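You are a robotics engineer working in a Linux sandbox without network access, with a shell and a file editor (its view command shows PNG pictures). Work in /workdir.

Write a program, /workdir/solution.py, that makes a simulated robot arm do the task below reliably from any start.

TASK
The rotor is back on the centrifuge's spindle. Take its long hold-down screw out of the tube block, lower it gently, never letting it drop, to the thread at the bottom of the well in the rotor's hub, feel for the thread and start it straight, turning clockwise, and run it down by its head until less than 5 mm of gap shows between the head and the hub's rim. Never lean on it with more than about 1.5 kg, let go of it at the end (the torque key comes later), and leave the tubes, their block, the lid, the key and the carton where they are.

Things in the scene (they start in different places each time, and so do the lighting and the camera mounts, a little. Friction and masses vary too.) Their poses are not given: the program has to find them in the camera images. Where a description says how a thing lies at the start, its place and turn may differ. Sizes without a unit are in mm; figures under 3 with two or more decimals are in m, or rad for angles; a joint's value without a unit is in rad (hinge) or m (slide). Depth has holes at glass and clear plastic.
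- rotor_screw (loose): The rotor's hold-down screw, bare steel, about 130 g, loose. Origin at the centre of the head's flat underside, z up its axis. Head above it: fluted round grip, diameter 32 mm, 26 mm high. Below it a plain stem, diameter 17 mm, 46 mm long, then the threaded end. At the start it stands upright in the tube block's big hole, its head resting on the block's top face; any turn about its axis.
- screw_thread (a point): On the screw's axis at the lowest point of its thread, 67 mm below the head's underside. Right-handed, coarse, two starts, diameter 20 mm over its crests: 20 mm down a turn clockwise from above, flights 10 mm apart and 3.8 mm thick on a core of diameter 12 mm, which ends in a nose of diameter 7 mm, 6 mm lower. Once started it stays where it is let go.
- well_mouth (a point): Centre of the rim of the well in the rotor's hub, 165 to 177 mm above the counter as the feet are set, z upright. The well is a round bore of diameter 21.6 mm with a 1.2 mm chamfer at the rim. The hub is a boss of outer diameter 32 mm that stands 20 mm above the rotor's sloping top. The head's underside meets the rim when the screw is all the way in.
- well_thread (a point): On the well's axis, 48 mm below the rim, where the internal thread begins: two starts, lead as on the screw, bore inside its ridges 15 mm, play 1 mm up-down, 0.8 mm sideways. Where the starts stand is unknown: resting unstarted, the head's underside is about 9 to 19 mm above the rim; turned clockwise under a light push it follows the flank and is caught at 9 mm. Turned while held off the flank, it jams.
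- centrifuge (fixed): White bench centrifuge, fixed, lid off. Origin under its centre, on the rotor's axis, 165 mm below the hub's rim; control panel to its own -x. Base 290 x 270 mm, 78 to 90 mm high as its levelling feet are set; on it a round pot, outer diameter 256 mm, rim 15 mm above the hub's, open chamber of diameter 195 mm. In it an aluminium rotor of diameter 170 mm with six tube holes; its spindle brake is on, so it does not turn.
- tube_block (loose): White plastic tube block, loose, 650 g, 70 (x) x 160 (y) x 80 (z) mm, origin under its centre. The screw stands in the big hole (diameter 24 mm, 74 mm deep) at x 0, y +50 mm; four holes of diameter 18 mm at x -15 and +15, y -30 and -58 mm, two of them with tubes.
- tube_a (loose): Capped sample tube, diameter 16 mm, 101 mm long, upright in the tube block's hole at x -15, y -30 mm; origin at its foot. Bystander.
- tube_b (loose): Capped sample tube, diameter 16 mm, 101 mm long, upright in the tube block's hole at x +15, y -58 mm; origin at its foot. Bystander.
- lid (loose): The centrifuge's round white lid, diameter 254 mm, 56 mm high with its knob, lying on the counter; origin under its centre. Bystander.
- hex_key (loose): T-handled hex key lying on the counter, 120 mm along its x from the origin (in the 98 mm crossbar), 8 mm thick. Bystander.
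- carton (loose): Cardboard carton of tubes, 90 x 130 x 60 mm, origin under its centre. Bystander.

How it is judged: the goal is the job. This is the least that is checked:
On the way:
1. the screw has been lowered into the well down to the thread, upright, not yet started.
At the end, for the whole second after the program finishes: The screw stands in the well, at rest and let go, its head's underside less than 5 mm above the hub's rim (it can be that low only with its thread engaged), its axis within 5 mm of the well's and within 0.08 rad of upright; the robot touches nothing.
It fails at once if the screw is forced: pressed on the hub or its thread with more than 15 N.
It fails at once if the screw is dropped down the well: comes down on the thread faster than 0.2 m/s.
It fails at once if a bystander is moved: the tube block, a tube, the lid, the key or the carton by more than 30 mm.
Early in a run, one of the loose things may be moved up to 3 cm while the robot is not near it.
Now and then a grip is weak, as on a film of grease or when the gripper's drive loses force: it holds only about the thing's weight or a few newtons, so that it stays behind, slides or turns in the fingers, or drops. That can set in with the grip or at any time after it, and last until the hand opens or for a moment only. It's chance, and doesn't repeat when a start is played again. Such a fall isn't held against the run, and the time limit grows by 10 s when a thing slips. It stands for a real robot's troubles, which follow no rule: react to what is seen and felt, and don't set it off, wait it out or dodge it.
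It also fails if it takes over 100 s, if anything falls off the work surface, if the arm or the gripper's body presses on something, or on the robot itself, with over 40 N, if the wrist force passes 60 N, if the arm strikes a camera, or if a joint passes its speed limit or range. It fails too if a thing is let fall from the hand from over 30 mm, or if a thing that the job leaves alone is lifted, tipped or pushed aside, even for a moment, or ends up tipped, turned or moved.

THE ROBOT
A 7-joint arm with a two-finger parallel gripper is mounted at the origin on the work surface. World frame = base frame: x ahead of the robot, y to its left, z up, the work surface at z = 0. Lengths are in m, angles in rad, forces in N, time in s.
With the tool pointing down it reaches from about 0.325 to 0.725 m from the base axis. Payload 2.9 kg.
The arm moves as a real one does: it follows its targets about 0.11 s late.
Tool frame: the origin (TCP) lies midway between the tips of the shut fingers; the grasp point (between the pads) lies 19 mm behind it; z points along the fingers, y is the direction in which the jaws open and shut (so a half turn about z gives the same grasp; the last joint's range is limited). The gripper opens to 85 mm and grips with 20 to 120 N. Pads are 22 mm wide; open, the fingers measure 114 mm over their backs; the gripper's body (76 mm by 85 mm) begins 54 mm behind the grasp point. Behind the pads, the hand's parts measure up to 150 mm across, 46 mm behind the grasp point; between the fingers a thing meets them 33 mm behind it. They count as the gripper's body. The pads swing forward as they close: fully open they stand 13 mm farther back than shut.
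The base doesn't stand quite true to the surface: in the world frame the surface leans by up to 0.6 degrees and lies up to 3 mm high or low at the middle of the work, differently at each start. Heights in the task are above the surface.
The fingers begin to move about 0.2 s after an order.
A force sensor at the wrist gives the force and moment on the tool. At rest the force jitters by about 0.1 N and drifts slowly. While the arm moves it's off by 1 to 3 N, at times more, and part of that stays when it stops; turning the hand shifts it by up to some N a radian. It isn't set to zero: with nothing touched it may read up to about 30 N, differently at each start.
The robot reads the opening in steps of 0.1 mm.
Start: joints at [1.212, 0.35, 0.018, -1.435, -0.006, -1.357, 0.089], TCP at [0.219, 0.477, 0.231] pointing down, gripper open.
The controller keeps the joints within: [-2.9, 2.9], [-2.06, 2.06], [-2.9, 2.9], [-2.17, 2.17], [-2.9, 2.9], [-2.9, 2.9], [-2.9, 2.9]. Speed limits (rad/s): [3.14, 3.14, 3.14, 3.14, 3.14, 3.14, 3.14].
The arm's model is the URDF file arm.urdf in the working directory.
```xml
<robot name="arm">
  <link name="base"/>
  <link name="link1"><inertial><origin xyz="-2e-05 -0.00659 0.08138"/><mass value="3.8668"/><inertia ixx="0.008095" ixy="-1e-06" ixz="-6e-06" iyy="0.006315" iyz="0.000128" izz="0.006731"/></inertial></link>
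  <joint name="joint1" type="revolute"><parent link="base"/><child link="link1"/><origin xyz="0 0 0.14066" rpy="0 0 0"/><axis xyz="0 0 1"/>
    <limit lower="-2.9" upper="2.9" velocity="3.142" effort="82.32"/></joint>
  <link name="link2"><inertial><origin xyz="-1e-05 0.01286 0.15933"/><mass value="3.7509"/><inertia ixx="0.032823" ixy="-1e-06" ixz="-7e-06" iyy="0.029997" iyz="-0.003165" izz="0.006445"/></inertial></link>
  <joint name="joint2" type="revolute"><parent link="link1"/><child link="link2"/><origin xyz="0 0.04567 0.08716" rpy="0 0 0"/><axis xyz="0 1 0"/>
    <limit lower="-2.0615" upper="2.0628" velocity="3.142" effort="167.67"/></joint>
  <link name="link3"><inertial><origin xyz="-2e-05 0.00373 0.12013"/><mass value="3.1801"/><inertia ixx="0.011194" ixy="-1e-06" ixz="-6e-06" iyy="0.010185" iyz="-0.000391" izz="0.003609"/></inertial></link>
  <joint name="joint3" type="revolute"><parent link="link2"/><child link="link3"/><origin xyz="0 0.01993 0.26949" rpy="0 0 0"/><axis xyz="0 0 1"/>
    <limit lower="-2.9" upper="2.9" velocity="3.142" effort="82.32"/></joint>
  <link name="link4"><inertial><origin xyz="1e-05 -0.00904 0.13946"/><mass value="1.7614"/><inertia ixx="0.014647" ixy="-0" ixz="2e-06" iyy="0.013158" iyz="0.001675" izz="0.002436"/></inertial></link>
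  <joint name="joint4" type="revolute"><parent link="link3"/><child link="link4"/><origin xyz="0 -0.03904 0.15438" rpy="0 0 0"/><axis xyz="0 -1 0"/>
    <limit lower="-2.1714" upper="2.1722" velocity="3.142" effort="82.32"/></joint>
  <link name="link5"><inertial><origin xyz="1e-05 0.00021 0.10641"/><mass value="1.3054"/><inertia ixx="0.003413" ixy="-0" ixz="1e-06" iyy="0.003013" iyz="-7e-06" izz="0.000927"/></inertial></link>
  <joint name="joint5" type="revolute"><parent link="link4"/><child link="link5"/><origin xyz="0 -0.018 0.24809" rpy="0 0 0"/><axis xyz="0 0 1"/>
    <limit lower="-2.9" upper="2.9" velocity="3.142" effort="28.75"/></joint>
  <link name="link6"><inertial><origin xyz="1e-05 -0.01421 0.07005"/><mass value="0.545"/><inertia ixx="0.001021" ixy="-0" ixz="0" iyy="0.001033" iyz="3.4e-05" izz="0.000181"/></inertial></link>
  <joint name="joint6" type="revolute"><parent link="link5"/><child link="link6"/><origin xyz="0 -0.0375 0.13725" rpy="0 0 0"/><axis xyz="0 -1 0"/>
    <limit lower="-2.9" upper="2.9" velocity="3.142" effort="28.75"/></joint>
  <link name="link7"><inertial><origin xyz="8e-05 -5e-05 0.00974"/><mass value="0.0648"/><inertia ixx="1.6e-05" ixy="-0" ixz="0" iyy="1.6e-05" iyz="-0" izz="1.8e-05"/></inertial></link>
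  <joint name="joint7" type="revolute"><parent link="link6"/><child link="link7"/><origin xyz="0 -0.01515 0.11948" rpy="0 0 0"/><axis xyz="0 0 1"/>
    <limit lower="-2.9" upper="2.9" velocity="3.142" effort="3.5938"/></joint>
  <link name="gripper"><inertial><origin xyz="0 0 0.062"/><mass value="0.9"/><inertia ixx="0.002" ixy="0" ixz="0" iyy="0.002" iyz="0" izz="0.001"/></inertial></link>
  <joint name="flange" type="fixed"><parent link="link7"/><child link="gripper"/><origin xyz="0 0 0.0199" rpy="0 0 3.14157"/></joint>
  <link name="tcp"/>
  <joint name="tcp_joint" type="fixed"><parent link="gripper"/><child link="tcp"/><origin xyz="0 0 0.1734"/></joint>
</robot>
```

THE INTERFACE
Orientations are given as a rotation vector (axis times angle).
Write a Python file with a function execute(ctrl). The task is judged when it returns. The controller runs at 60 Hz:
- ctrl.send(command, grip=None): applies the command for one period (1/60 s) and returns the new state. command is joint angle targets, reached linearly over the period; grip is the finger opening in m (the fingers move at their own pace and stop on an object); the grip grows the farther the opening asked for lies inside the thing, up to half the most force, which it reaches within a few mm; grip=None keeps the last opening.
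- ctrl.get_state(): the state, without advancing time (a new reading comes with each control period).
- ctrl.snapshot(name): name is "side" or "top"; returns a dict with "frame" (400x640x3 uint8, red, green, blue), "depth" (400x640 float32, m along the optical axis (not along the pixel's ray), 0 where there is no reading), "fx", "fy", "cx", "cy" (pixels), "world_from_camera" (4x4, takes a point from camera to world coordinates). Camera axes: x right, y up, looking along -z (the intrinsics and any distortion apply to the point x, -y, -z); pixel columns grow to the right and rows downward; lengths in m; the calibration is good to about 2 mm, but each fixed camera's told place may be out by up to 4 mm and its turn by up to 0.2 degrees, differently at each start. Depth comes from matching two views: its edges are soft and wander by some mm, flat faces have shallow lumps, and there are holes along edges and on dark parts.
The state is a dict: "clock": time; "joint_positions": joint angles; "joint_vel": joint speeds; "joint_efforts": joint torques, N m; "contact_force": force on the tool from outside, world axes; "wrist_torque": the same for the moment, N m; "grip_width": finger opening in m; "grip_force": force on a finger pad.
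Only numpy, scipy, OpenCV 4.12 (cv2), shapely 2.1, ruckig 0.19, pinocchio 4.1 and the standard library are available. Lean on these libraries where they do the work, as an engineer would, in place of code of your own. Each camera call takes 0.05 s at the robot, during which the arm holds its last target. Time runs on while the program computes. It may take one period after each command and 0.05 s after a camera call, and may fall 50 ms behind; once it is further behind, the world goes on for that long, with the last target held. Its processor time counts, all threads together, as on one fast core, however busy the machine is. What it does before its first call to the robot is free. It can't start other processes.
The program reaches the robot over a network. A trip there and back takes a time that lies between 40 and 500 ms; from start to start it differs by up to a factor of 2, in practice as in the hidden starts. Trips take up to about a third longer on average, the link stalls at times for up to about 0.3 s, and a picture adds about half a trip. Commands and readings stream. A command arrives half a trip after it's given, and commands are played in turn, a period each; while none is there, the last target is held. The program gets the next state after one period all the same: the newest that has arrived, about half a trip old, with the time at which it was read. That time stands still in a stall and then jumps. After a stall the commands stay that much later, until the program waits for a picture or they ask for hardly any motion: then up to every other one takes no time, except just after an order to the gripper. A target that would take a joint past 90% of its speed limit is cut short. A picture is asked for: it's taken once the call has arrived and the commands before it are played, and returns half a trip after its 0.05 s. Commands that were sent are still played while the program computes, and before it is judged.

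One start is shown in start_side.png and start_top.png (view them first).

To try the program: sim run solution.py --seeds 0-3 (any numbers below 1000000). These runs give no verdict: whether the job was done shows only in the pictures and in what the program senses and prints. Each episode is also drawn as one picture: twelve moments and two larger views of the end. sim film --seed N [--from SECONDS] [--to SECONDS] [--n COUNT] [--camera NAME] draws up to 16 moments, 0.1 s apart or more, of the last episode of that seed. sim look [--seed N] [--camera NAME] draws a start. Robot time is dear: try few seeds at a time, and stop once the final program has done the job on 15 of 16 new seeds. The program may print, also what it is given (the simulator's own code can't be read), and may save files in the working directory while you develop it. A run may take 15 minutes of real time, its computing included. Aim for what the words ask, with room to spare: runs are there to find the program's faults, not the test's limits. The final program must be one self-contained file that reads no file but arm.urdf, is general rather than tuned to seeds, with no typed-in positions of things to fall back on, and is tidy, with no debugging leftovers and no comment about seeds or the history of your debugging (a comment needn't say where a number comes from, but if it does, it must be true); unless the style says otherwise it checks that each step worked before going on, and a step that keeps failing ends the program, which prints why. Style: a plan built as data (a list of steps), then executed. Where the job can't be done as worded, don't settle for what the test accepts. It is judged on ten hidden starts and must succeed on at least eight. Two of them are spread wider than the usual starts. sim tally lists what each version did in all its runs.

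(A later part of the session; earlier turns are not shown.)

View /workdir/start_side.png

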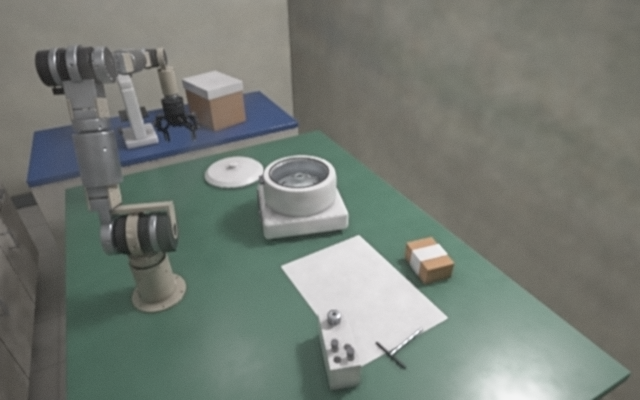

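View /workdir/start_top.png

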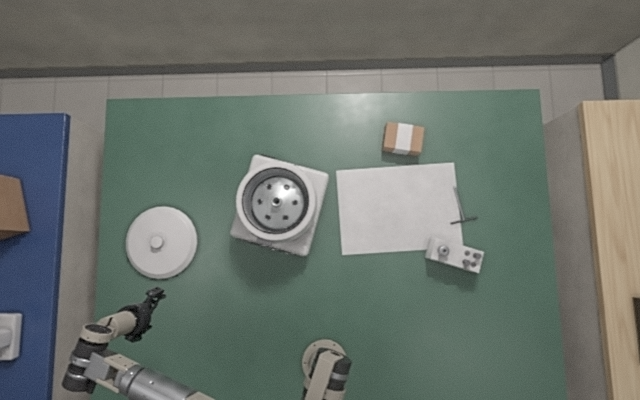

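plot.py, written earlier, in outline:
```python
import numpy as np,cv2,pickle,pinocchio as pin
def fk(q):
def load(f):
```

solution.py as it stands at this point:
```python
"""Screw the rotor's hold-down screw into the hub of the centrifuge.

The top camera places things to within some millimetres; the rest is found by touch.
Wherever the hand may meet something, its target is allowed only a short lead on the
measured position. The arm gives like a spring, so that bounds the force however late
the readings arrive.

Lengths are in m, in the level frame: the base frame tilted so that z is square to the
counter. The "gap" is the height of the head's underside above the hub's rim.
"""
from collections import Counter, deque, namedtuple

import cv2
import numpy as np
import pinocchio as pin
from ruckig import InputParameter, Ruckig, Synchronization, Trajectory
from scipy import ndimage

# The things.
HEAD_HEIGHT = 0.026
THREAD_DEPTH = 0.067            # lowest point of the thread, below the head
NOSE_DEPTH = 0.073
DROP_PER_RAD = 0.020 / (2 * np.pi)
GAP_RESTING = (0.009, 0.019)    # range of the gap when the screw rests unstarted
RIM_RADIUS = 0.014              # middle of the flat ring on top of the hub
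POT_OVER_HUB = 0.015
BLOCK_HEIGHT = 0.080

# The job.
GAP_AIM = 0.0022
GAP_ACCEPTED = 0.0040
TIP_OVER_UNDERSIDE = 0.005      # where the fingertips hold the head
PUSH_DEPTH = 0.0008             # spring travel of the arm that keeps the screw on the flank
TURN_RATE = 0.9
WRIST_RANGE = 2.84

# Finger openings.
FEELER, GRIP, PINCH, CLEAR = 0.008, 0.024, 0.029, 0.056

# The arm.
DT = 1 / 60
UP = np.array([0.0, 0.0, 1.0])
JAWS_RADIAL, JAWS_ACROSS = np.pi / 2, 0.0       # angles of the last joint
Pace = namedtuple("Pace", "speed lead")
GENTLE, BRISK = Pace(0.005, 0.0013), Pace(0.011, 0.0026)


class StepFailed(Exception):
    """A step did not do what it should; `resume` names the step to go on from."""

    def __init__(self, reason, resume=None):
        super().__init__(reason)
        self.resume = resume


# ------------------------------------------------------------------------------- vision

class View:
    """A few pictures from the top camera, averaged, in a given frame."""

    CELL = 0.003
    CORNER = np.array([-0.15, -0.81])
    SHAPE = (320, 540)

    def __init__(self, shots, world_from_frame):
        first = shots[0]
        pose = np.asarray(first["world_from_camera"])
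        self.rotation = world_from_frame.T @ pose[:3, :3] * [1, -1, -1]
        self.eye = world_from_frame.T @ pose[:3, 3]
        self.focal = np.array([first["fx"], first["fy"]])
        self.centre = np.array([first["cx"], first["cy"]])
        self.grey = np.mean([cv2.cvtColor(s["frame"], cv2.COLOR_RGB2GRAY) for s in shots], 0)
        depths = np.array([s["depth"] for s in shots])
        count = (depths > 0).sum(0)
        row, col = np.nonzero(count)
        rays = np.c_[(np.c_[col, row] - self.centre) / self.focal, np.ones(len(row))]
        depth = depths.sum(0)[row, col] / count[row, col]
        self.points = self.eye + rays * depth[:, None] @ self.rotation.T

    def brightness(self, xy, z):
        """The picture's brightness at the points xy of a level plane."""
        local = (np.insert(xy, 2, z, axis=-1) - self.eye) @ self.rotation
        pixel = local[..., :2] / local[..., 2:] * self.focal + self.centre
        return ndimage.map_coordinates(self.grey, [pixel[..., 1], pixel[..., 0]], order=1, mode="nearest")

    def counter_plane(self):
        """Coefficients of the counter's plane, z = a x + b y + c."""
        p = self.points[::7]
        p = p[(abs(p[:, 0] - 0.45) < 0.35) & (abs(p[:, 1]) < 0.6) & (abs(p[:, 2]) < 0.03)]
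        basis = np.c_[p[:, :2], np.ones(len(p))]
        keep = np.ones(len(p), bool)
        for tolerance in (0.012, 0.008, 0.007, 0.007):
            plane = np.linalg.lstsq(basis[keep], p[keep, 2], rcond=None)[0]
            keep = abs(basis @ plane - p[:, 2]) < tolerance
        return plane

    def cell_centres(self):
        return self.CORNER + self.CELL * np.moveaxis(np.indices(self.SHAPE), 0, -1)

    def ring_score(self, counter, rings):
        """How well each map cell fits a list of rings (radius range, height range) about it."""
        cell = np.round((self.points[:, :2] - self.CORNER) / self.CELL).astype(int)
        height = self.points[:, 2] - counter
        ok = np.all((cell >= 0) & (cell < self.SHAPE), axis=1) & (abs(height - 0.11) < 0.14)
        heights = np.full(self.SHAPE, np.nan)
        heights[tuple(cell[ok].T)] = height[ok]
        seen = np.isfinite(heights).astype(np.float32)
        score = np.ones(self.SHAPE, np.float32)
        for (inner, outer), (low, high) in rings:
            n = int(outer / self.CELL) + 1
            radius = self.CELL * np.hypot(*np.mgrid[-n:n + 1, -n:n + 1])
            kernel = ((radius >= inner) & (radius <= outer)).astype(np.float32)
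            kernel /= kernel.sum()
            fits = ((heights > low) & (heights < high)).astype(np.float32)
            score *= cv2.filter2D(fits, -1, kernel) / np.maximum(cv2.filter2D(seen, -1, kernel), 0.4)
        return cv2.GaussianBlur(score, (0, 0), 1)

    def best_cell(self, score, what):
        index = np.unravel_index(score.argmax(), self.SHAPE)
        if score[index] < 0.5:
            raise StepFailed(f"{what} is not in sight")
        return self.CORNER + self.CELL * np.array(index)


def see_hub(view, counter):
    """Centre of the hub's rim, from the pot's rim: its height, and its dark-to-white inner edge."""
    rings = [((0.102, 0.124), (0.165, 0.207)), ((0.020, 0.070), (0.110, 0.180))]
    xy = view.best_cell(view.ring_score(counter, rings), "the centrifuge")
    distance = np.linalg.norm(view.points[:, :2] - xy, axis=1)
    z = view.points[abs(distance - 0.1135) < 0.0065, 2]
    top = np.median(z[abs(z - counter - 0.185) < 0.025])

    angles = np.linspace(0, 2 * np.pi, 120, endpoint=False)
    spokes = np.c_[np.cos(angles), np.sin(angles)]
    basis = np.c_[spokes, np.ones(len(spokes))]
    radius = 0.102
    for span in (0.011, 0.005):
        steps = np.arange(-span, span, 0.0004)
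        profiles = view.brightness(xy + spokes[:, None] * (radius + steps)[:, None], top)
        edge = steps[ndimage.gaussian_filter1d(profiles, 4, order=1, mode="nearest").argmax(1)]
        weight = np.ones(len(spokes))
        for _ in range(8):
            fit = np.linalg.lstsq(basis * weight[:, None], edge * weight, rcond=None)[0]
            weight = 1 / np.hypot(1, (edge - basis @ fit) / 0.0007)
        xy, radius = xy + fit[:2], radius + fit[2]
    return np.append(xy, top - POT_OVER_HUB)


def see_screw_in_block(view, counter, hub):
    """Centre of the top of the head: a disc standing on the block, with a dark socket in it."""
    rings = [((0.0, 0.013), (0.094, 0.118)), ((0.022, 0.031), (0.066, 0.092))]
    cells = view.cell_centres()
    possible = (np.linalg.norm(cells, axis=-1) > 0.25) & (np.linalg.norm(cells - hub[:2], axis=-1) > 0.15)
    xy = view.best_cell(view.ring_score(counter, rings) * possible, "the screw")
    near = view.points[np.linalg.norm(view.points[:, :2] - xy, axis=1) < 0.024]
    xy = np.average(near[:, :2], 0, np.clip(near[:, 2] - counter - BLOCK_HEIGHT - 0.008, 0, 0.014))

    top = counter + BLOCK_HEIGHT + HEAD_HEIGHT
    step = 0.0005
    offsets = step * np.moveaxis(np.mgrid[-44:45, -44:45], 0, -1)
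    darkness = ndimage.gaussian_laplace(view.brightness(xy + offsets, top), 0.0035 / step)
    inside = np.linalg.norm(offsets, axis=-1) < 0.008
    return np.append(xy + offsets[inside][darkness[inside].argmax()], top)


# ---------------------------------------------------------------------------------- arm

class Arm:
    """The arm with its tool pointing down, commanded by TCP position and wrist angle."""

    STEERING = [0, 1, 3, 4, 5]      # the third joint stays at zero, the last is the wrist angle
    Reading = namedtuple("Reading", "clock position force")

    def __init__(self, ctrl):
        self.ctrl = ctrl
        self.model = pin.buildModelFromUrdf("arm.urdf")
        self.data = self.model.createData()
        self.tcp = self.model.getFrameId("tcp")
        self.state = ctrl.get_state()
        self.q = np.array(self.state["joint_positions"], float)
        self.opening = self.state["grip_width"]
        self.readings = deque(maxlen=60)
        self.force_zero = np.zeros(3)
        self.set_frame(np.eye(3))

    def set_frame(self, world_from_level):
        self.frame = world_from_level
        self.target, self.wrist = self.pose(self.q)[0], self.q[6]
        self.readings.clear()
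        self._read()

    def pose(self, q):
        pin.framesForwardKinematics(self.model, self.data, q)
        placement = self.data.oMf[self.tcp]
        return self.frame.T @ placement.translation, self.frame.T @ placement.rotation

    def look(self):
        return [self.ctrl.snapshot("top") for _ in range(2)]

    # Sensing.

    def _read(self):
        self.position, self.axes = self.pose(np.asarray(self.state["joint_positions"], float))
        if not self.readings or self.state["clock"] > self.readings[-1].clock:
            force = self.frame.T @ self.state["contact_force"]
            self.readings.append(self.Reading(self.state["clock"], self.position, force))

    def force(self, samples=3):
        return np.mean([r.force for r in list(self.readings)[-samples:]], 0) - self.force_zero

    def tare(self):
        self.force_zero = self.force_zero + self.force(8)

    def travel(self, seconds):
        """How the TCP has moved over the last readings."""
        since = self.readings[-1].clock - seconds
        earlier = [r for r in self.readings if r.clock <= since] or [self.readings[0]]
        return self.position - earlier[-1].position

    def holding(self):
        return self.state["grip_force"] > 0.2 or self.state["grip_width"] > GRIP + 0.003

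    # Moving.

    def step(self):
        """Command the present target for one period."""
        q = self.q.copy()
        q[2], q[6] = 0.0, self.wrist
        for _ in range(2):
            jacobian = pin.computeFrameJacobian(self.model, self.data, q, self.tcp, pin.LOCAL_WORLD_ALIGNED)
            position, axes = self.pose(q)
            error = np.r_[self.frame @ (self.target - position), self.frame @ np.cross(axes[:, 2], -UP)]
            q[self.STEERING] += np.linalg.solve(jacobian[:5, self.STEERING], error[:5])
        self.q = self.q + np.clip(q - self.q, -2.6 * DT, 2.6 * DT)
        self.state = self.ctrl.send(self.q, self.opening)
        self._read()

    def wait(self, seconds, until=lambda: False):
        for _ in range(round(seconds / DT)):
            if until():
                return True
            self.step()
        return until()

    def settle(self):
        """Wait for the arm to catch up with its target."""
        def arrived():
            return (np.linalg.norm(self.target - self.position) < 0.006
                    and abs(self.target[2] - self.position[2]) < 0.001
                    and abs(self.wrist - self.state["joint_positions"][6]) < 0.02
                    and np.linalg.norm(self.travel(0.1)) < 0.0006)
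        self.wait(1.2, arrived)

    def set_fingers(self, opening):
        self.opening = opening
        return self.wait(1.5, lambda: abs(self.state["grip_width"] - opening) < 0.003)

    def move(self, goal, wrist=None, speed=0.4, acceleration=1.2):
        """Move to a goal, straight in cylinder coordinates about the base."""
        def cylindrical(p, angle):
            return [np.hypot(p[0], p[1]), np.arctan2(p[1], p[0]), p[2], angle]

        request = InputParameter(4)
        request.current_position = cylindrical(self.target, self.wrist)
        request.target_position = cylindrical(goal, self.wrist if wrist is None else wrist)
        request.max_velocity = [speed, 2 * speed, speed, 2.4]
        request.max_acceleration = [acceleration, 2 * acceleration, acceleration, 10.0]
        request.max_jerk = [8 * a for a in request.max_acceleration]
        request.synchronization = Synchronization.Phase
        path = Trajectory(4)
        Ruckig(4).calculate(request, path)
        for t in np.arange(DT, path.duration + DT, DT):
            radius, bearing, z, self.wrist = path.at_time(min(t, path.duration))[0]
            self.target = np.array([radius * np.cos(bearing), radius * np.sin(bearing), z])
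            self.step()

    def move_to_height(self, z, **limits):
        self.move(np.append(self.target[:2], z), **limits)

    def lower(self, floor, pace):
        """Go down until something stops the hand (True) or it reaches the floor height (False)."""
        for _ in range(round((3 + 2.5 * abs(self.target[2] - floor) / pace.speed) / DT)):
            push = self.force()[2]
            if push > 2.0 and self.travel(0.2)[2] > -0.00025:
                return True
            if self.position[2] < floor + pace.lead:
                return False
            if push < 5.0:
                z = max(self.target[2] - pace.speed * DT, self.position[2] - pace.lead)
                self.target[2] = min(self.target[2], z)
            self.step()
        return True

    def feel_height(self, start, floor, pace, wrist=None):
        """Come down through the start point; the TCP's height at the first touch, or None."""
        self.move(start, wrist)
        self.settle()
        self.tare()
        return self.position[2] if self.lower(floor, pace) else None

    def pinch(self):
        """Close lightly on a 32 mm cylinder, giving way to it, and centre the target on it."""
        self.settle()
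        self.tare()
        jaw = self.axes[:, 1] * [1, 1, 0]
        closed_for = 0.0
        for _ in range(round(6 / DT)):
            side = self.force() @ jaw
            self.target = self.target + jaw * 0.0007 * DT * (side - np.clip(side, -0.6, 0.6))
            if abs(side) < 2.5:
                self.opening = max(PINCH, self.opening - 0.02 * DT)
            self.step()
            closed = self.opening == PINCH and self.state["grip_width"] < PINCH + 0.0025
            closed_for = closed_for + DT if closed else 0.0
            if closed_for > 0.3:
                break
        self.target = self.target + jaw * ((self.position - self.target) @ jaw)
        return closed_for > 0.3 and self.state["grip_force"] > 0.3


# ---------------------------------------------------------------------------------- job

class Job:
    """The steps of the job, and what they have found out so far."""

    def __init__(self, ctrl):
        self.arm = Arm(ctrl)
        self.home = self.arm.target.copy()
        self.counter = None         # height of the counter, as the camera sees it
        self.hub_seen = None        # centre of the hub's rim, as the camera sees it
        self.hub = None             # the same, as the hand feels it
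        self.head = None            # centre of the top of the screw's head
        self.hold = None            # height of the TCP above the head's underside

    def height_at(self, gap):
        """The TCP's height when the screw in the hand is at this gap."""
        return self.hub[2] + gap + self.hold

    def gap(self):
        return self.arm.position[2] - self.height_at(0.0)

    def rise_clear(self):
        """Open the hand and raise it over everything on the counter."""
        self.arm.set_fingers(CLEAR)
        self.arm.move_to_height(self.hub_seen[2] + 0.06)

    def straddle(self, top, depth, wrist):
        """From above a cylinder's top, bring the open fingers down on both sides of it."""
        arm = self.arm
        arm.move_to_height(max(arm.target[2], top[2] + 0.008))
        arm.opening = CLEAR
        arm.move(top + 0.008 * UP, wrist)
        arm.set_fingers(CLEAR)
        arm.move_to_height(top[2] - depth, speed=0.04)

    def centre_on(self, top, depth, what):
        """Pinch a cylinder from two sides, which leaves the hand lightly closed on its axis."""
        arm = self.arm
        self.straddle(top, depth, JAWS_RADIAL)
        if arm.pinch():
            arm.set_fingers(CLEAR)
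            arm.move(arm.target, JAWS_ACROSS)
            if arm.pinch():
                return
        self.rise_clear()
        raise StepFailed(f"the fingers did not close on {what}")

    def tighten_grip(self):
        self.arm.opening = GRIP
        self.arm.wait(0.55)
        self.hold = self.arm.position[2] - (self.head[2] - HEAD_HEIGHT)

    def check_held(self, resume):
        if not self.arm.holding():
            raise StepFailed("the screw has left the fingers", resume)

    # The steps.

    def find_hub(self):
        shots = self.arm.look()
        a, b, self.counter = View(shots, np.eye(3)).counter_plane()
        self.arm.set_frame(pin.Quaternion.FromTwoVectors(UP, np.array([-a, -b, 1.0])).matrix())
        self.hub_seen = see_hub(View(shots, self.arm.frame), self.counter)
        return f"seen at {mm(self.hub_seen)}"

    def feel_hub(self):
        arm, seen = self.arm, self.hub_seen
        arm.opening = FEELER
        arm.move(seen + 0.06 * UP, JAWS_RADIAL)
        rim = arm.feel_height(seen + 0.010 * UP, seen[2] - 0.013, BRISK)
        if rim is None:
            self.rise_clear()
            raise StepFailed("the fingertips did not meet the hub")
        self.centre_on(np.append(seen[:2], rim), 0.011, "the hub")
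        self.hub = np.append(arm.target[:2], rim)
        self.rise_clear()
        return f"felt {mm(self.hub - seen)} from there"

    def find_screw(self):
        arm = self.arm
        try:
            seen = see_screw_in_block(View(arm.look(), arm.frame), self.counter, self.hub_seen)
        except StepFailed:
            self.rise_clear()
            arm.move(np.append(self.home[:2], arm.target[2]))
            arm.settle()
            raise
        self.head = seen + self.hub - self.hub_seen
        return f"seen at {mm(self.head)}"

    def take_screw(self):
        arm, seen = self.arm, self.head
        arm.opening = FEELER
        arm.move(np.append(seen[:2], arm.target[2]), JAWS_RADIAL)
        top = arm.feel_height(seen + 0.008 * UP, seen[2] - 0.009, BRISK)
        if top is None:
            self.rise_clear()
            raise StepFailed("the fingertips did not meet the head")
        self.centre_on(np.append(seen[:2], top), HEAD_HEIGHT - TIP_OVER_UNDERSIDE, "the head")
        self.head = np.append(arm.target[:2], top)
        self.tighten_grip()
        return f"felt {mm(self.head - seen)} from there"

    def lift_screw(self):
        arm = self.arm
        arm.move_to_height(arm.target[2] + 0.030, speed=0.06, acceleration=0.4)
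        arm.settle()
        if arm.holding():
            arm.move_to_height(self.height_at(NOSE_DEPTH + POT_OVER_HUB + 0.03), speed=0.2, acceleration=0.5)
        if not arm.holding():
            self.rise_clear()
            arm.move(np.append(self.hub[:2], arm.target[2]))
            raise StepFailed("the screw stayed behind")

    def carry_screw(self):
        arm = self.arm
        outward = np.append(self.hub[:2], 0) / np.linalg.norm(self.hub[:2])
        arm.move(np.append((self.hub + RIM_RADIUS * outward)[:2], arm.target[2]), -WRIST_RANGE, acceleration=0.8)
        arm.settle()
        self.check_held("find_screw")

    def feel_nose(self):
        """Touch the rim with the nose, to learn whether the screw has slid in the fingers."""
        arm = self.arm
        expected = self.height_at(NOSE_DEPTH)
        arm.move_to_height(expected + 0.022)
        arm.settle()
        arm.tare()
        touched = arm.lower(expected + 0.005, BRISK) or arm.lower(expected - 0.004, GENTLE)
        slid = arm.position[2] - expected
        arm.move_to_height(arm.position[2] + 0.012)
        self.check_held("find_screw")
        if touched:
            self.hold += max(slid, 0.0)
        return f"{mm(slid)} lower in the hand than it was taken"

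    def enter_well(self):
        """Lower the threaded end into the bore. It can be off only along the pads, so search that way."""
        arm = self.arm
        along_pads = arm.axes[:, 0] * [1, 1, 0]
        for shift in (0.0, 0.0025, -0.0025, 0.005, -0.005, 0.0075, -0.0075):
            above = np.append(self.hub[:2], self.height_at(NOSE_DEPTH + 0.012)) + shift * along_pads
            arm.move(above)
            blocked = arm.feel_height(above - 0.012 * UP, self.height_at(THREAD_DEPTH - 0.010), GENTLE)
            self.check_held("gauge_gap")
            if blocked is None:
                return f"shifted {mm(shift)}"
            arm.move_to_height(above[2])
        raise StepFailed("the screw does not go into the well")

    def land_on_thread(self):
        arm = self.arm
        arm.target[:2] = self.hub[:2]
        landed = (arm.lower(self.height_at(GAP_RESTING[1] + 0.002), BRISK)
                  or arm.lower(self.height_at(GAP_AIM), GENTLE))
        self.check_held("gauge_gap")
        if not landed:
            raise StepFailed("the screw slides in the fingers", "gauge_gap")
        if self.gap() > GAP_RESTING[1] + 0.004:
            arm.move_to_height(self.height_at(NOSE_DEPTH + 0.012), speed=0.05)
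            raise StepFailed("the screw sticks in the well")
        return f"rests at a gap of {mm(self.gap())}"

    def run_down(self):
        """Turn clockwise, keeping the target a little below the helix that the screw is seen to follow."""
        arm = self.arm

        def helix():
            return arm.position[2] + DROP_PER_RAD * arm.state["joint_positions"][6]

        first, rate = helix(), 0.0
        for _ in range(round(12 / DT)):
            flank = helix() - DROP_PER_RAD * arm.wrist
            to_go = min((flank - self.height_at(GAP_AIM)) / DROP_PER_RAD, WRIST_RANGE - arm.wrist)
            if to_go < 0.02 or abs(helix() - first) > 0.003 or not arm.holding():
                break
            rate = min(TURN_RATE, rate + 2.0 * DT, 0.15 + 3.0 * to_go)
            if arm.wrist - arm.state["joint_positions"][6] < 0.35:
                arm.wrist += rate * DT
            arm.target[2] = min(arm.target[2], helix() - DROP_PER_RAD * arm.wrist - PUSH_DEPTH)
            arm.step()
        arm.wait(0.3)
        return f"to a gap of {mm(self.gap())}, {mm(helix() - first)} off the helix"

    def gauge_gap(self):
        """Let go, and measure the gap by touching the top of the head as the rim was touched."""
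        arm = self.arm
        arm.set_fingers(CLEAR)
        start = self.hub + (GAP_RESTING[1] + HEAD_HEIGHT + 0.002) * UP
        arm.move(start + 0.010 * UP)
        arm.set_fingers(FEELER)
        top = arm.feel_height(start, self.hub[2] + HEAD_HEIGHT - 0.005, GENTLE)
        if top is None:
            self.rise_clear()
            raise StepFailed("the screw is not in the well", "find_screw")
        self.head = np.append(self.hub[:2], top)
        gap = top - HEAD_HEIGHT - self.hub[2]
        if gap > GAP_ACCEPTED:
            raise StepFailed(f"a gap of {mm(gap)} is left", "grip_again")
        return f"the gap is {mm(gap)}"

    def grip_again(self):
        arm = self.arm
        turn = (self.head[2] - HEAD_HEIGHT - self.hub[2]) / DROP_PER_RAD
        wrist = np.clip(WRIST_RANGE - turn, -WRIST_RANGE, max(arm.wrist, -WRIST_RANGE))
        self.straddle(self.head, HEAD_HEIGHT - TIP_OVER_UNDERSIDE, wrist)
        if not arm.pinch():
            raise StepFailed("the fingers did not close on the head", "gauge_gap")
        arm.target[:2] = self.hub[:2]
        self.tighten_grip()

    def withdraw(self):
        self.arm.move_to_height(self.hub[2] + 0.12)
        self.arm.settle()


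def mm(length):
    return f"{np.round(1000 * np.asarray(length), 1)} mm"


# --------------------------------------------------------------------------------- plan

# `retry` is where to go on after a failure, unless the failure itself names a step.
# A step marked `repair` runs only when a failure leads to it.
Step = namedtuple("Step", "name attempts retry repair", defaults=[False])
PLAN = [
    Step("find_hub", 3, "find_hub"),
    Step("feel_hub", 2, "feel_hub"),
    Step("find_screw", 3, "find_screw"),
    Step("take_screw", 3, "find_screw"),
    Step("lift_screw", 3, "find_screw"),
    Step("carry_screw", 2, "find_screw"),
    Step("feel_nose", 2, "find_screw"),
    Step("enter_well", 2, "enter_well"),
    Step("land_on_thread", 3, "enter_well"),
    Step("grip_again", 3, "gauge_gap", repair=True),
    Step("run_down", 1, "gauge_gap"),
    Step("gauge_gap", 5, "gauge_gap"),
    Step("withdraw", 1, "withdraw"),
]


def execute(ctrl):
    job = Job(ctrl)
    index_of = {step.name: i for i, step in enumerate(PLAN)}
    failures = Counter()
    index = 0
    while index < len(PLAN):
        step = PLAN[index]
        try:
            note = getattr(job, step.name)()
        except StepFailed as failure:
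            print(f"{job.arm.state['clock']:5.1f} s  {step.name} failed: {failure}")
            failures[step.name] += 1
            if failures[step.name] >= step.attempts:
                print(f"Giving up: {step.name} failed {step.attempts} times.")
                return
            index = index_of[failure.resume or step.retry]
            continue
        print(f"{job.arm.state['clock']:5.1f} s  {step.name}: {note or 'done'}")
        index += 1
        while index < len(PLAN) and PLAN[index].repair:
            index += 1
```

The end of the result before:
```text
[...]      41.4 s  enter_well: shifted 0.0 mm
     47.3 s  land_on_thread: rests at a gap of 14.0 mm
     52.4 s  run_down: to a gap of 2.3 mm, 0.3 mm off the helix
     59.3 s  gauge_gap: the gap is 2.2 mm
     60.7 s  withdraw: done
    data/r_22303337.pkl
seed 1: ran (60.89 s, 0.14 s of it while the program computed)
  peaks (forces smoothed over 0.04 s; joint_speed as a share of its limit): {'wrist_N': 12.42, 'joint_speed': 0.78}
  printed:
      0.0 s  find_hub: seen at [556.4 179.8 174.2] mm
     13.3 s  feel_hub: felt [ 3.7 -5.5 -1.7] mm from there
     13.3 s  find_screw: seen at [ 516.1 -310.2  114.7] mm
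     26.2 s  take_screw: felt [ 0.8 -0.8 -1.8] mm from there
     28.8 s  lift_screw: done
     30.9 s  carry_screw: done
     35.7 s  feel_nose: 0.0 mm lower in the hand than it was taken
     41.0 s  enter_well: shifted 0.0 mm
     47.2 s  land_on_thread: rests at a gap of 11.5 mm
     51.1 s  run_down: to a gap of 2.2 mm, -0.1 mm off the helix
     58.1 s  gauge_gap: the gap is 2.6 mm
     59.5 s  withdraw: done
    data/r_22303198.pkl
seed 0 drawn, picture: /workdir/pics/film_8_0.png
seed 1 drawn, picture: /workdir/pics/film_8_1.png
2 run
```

```bash
cd /workdir; cat > a3.py <<'E'
from plot import *
import sys
def show(f,a=None,b=None,out='pics/p0.png'):
    o=load(f);t=o['t'].copy();t=np.arange(len(t))/60+t[0]
    k=(t>(a or 0))&(t<(b or 1e9));i=np.nonzero(k)[0][0]
    xy=np.median(o['pc'][o['tag']=='run_down'][:,:2],0) if (o['tag']=='run_down').any() else o['pc'][i,:2]
    F0=np.median(o['F'][k],0)
    plot(t[k],[('z',np.c_[o['pc'][k,2],o['p'][k,2]]*1e3),('p-pc',np.clip((o['p']-np.roll(o['pc'],15,0))[k]*1e3,-4,4)),('F',o['F'][k]-F0),('M',(o['M']-np.median(o['M'][k],0))[k]),('w gf',np.c_[o['g']*1e3,o['w']*1e3,o['gf']][k]),('q7',np.c_[o['qc'][k,6],o['q'][k,6]])],o['tag'][k],out=out,H=190)
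if __name__=='__main__':
    show(sys.argv[1],*[float(x) for x in sys.argv[2:4]],*sys.argv[4:])
E
python3 a3.py data/r_22303337.pkl 0 30 pics/p0.png;python3 a3.py data/r_22303337.pkl 30 70 pics/p1.png
```

View /workdir/pics/p0.png

View /workdir/pics/p1.png

View /workdir/pics/film_8_0.png

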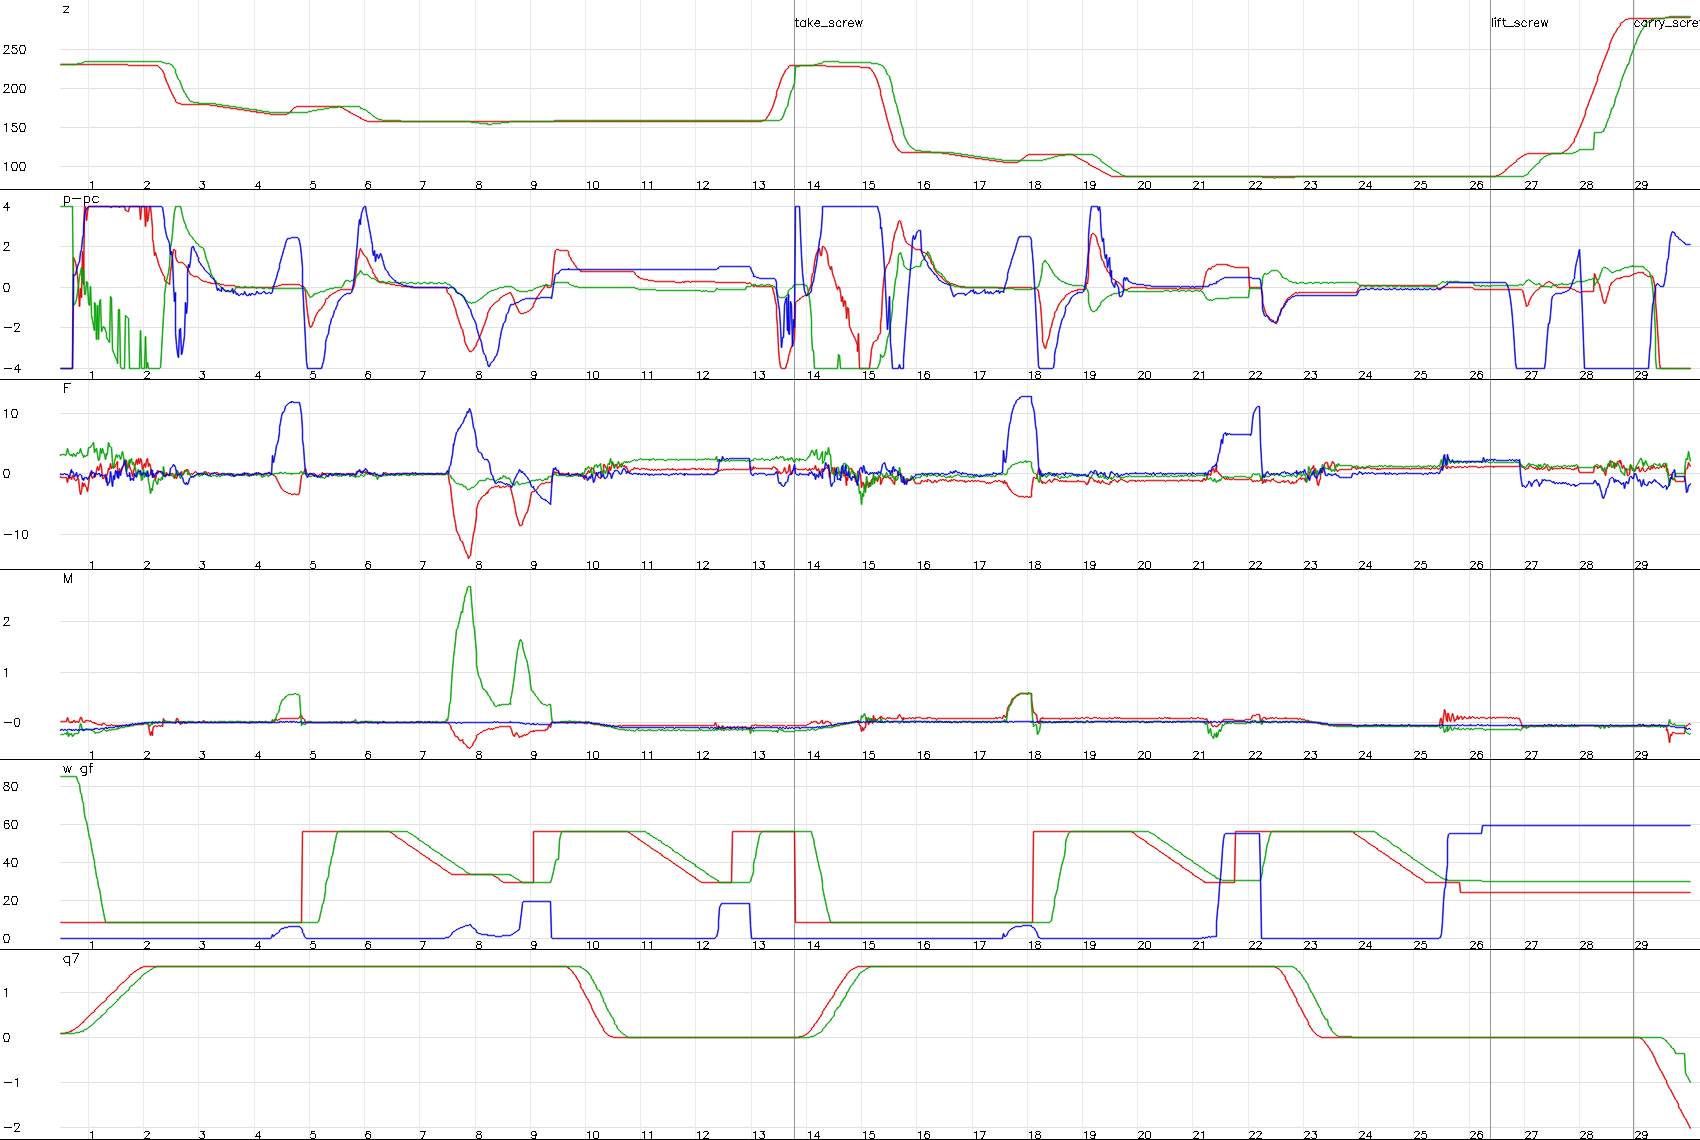

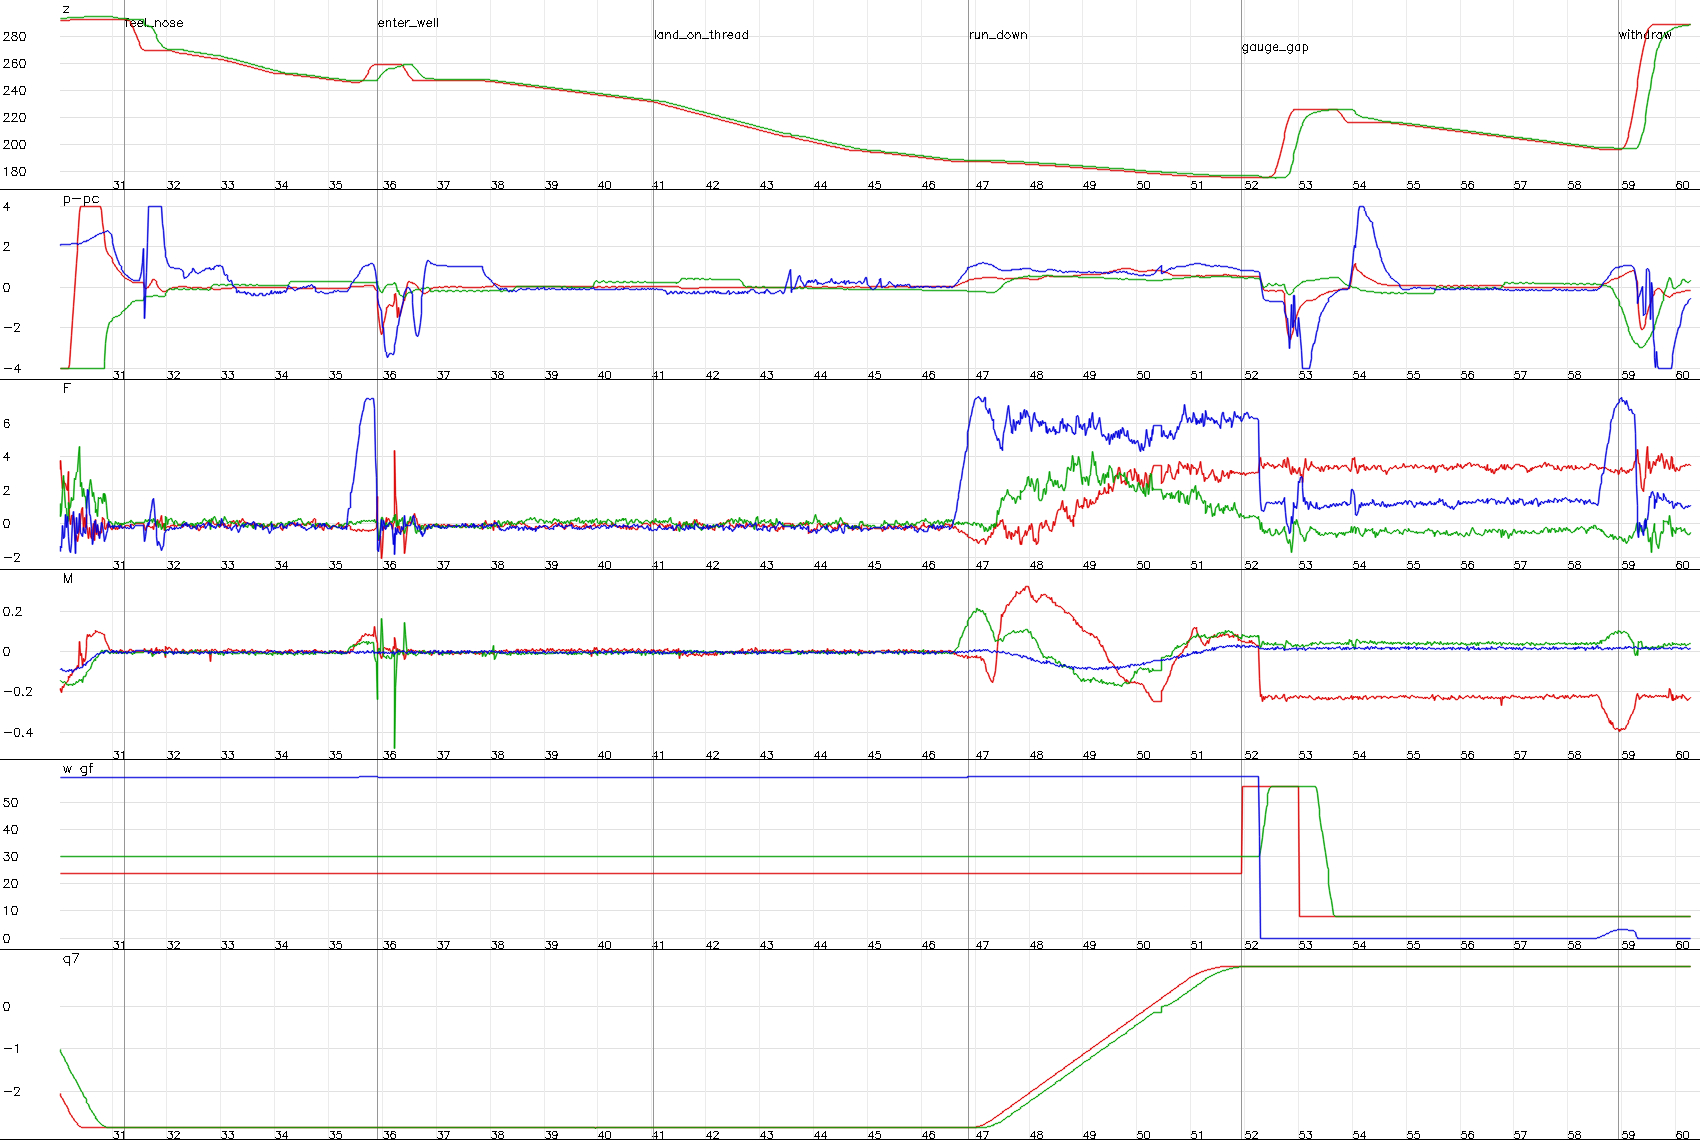

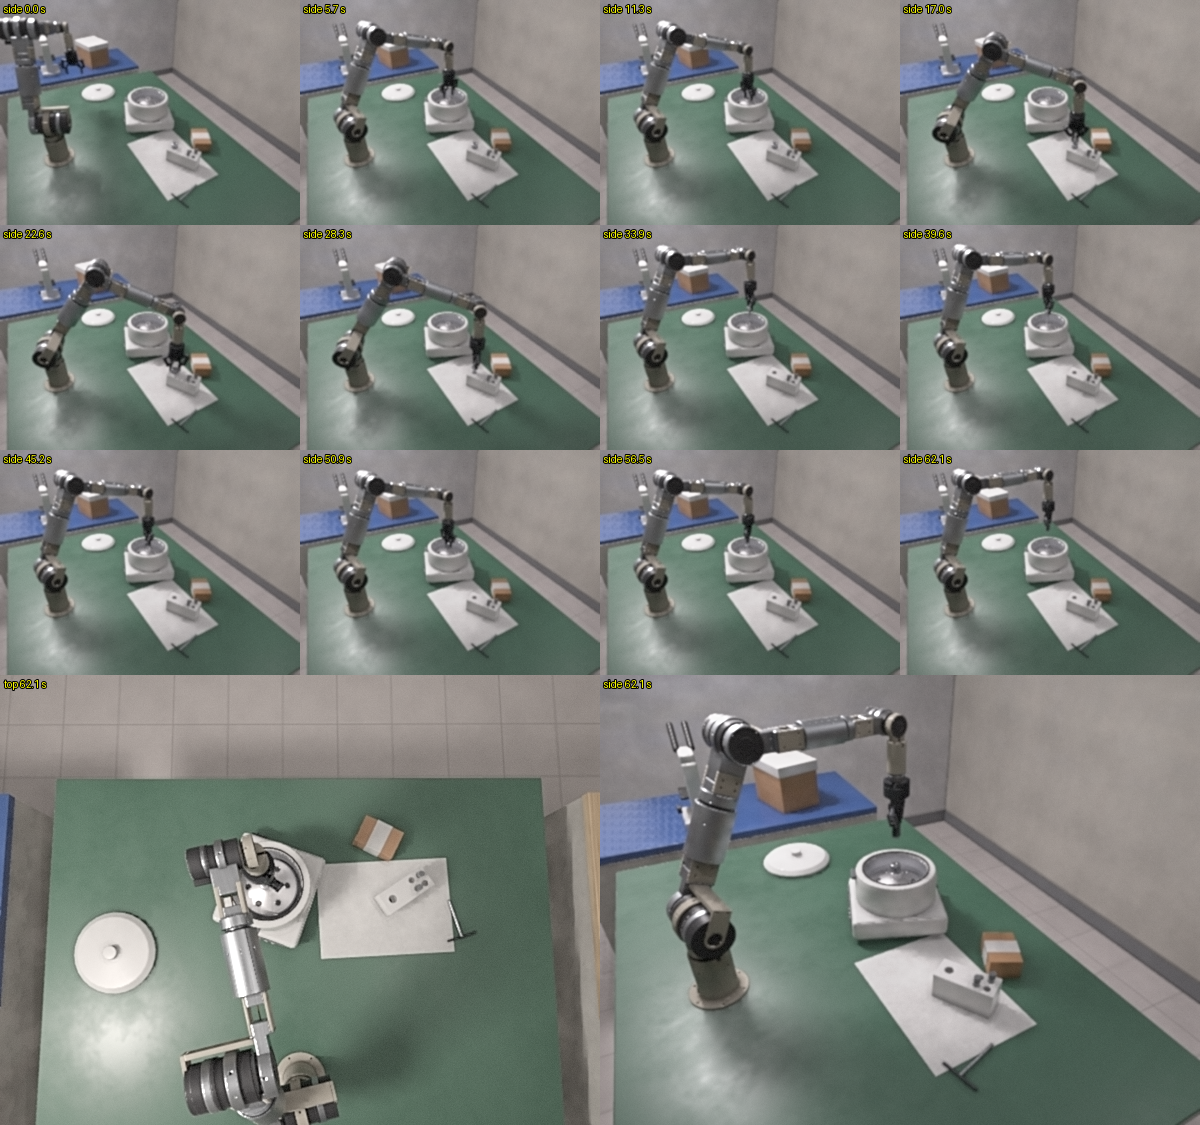

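```bash
cd /workdir; python3 - <<'E'
s=open('solution.py').read()
def R(a,b):
    global s
    assert s.count(a)==1,(a,s.count(a)); s=s.replace(a,b)
R("GENTLE, BRISK = Pace(0.005, 0.0013), Pace(0.011, 0.0026)","""GENTLE = Pace(0.005, 0.0012)    # where the screw is expected to meet the hub
STEADY = Pace(0.007, 0.0016)    # where it might
BRISK = Pace(0.011, 0.0026)     # where the screw cannot be pressed on the hub""")
R("arm.lower(expected + 0.005, BRISK)","arm.lower(expected + 0.002, STEADY)")
R("arm.move_to_height(expected + 0.022)","arm.move_to_height(expected + 0.018)")
R("""        arm.move_to_height(arm.position[2] + 0.012)
""","""        arm.back_off(0.012)
""")
R("""            arm.move_to_height(above[2])
""","""            arm.back_off(above[2] - blocked)
""")
R("above - 0.012 * UP, self.height_at(THREAD_DEPTH - 0.010)","above - 0.010 * UP, self.height_at(THREAD_DEPTH - 0.005)")
R("GAP_RESTING[1] + 0.002), BRISK)","GAP_RESTING[1] + 0.001), STEADY)")
R("""    def lower(self""","""    def back_off(self, distance):
        \"\"\"Rise from a touch, and wait until the hand has come away.\"\"\"
        goal = self.position[2] + distance
        self.move_to_height(goal)
        self.wait(1.0, lambda: self.position[2] > goal - 0.4 * distance)

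    def lower(self""")
R("""        arm.move_to_height(max(arm.target[2], top[2] + 0.008))
        arm.opening = CLEAR
""","""        arm.back_off(0.008)
        arm.opening = CLEAR
""")
R('''"""From above a cylinder's top, bring''','''"""From a touch on a cylinder's top, bring''')
open('solution.py','w').write(s)
E
cat solution.py wrap.py > dev.py; sim run dev.py --seeds 2-9
```

```text
seed 2: ran (68.35 s, 0.13 s of it while the program computed)
  peaks (forces smoothed over 0.04 s; joint_speed as a share of its limit): {'wrist_N': 21.38, 'joint_speed': 0.79}
  printed:
      0.0 s  find_hub: seen at [545.4  95.1 176.3] mm
     15.2 s  feel_hub: felt [-4.3  0.7 -3.9] mm from there
     15.2 s  find_screw: seen at [ 571.2 -187.8  105.8] mm
     28.8 s  take_screw: felt [ 1.2 -1.7 -2.2] mm from there
     31.4 s  lift_screw: done
     33.7 s  carry_screw: done
     39.3 s  feel_nose: 0.1 mm lower in the hand than it was taken
     43.7 s  enter_well: shifted 0.0 mm
     52.3 s  land_on_thread: rests at a gap of 15.9 mm
     58.0 s  run_down: to a gap of 2.2 mm, 0.3 mm off the helix
     65.6 s  gauge_gap: the gap is 2.1 mm
     66.9 s  withdraw: done
    data/r_22316154.pkl
seed 3: ran (63.81 s, 0.17 s of it while the program computed)
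  peaks (forces smoothed over 0.04 s; joint_speed as a share of its limit): {'wrist_N': 13.19, 'joint_speed': 0.79}
  printed:
      0.0 s  find_hub: seen at [527.9  85.6 167.6] mm
     13.8 s  feel_hub: felt [-1.3  2.3  0.3] mm from there
     13.8 s  find_screw: seen at [ 599.  -229.8  100.8] mm
     27.0 s  take_screw: felt [ 0.1 -0.7 -2.1] mm from there
     29.5 s  lift_screw: done
     31.4 s  carry_screw: done
     36.4 s  feel_nose: 0.2 mm lower in the hand than it was taken
     40.6 s  enter_well: shifted 0.0 mm
     49.6 s  land_on_thread: rests at a gap of 11.9 mm
     53.8 s  run_down: to a gap of 2.2 mm, 0.3 mm off the helix
     61.1 s  gauge_gap: the gap is 2.2 mm
     62.4 s  withdraw: done
    data/r_22315870.pkl
seed 4: ran (63.5 s, 0.16 s of it while the program computed)
  peaks (forces smoothed over 0.04 s; joint_speed as a share of its limit): {'wrist_N': 18.84, 'joint_speed': 0.78}
  printed:
      0.0 s  find_hub: seen at [597.  124.9 177.9] mm
     13.1 s  feel_hub: felt [-2.  -3.3  5.8] mm from there
     13.1 s  find_screw: seen at [ 572.5 -256.6  114.6] mm
     25.8 s  take_screw: felt [ 1.9  1.5 -1. ] mm from there
     28.3 s  lift_screw: done
     30.6 s  carry_screw: done
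     35.4 s  feel_nose: 0.1 mm lower in the hand than it was taken
     40.2 s  enter_well: shifted 0.0 mm
     48.5 s  land_on_thread: rests at a gap of 13.2 mm
     53.2 s  run_down: to a gap of 2.3 mm, 0.2 mm off the helix
     60.8 s  gauge_gap: the gap is 2.2 mm
     62.1 s  withdraw: done
    data/r_22315944.pkl
seed 5: ran (80.6 s, 0.15 s of it while the program computed)
  peaks (forces smoothed over 0.04 s; joint_speed as a share of its limit): {'wrist_N': 16.51, 'joint_speed': 0.78}
  printed:
      0.0 s  find_hub: seen at [585.6 157.  167.3] mm
     13.4 s  feel_hub: felt [-1.6 -0.1  3.7] mm from there
     13.4 s  find_screw: seen at [ 409.3 -342.1  107.4] mm
     26.4 s  take_screw: felt [ 1.2 -0.5 -1.1] mm from there
     30.3 s  lift_screw failed: the screw stayed behind
     30.3 s  find_screw: seen at [ 406.5 -341.8  107.4] mm
     43.4 s  take_screw: felt [ 1.5 -0.8 -1.1] mm from there
     45.9 s  lift_screw: done
     48.4 s  carry_screw: done
     53.5 s  feel_nose: 0.1 mm lower in the hand than it was taken
     58.3 s  enter_well: shifted 0.0 mm
     66.9 s  land_on_thread: rests at a gap of 11.0 mm
     70.6 s  run_down: to a gap of 2.1 mm, -0.1 mm off the helix
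     77.8 s  gauge_gap: the gap is 2.5 mm
     79.2 s  withdraw: done
    data/r_22319803.pkl
seed 6: ran (63.93 s, 0.07 s of it while the program computed)
  peaks (forces smoothed over 0.04 s; joint_speed as a share of its limit): {'wrist_N': 16.87, 'joint_speed': 0.78}
  printed:
      0.0 s  find_hub: seen at [563.9 102.  168.2] mm
     13.0 s  feel_hub: felt [-1.  -1.   7.8] mm from there
     13.0 s  find_screw: seen at [ 487.  -136.9  114.7] mm
     26.2 s  take_screw: felt [ 1.6 -0.  -2.2] mm from there
     28.7 s  lift_screw: done
     31.0 s  carry_screw: done
     35.5 s  feel_nose: 0.2 mm lower in the hand than it was taken
     40.0 s  enter_well: shifted 0.0 mm
     47.6 s  land_on_thread: rests at a gap of 18.3 mm
     54.2 s  run_down: to a gap of 2.4 mm, 0.7 mm off the helix
     61.2 s  gauge_gap: the gap is 2.3 mm
     62.5 s  withdraw: done
    data/r_22324111.pkl
seed 7: ran (63.49 s, 0.13 s of it while the program computed)
  peaks (forces smoothed over 0.04 s; joint_speed as a share of its limit): {'wrist_N': 16.29, 'joint_speed': 0.78}
  printed:
      0.0 s  find_hub: seen at [571.3 166.8 174.7] mm
     13.8 s  feel_hub: felt [-0.9  0.7 -3.5] mm from there
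     13.8 s  find_screw: seen at [ 475.2 -272.4  105.6] mm
     26.8 s  take_screw: felt [-1.2 -2.1 -2.2] mm from there
     29.3 s  lift_screw: done
     31.6 s  carry_screw: done
     36.0 s  feel_nose: 0.3 mm lower in the hand than it was taken
     40.4 s  enter_well: shifted 0.0 mm
     48.6 s  land_on_thread: rests at a gap of 14.6 mm
     53.8 s  run_down: to a gap of 2.2 mm, 0.2 mm off the helix
     60.7 s  gauge_gap: the gap is 2.6 mm
     62.1 s  withdraw: done
    data/r_22323831.pkl
seed 8: ran (64.75 s, 0.14 s of it while the program computed)
  peaks (forces smoothed over 0.04 s; joint_speed as a share of its limit): {'wrist_N': 13.68, 'joint_speed': 0.78}
  printed:
      0.0 s  find_hub: seen at [546.  175.7 172.4] mm
     13.7 s  feel_hub: felt [-0.   2.4 -1.3] mm from there
     13.7 s  find_screw: seen at [ 542.1 -259.1  110.2] mm
     27.1 s  take_screw: felt [ 1.9  1.5 -2.5] mm from there
     29.6 s  lift_screw: done
     31.6 s  carry_screw: done
     36.9 s  feel_nose: 0.1 mm lower in the hand than it was taken
     41.6 s  enter_well: shifted 0.0 mm
     48.8 s  land_on_thread: rests at a gap of 16.8 mm
     54.7 s  run_down: to a gap of 2.3 mm, -0.0 mm off the helix
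     62.0 s  gauge_gap: the gap is 2.4 mm
     63.3 s  withdraw: done
    data/r_22324207.pkl
seed 9: ran (67.13 s, 0.13 s of it while the program computed)
  peaks (forces smoothed over 0.04 s; joint_speed as a share of its limit): {'wrist_N': 16.93, 'joint_speed': 0.78}
  printed:
      0.0 s  find_hub: seen at [596.   95.5 176.6] mm
     14.6 s  feel_hub: felt [-6.7 -1.3 -0.8] mm from there
     14.6 s  find_screw: seen at [ 508.6 -310.1  112.1] mm
     28.1 s  take_screw: felt [ 1.  -1.1 -2.8] mm from there
     30.6 s  lift_screw: done
     33.0 s  carry_screw: done
     38.8 s  feel_nose: 0.1 mm lower in the hand than it was taken
     43.6 s  enter_well: shifted 0.0 mm
     52.7 s  land_on_thread: rests at a gap of 11.1 mm
     56.7 s  run_down: to a gap of 2.3 mm, 0.4 mm off the helix
     64.4 s  gauge_gap: the gap is 2.3 mm
     65.7 s  withdraw: done
    data/r_22328067.pkl
seed 2 drawn, picture: /workdir/pics/film_16_2.png
seed 3 drawn, picture: /workdir/pics/film_16_3.png
seed 4 drawn, picture: /workdir/pics/film_16_4.png
seed 5 drawn, picture: /workdir/pics/film_16_5.png
seed 6 drawn, picture: /workdir/pics/film_16_6.png
seed 7 drawn, picture: /workdir/pics/film_16_7.png
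seed 8 drawn, picture: /workdir/pics/film_16_8.png
seed 9 drawn, picture: /workdir/pics/film_16_9.png
8 run
```

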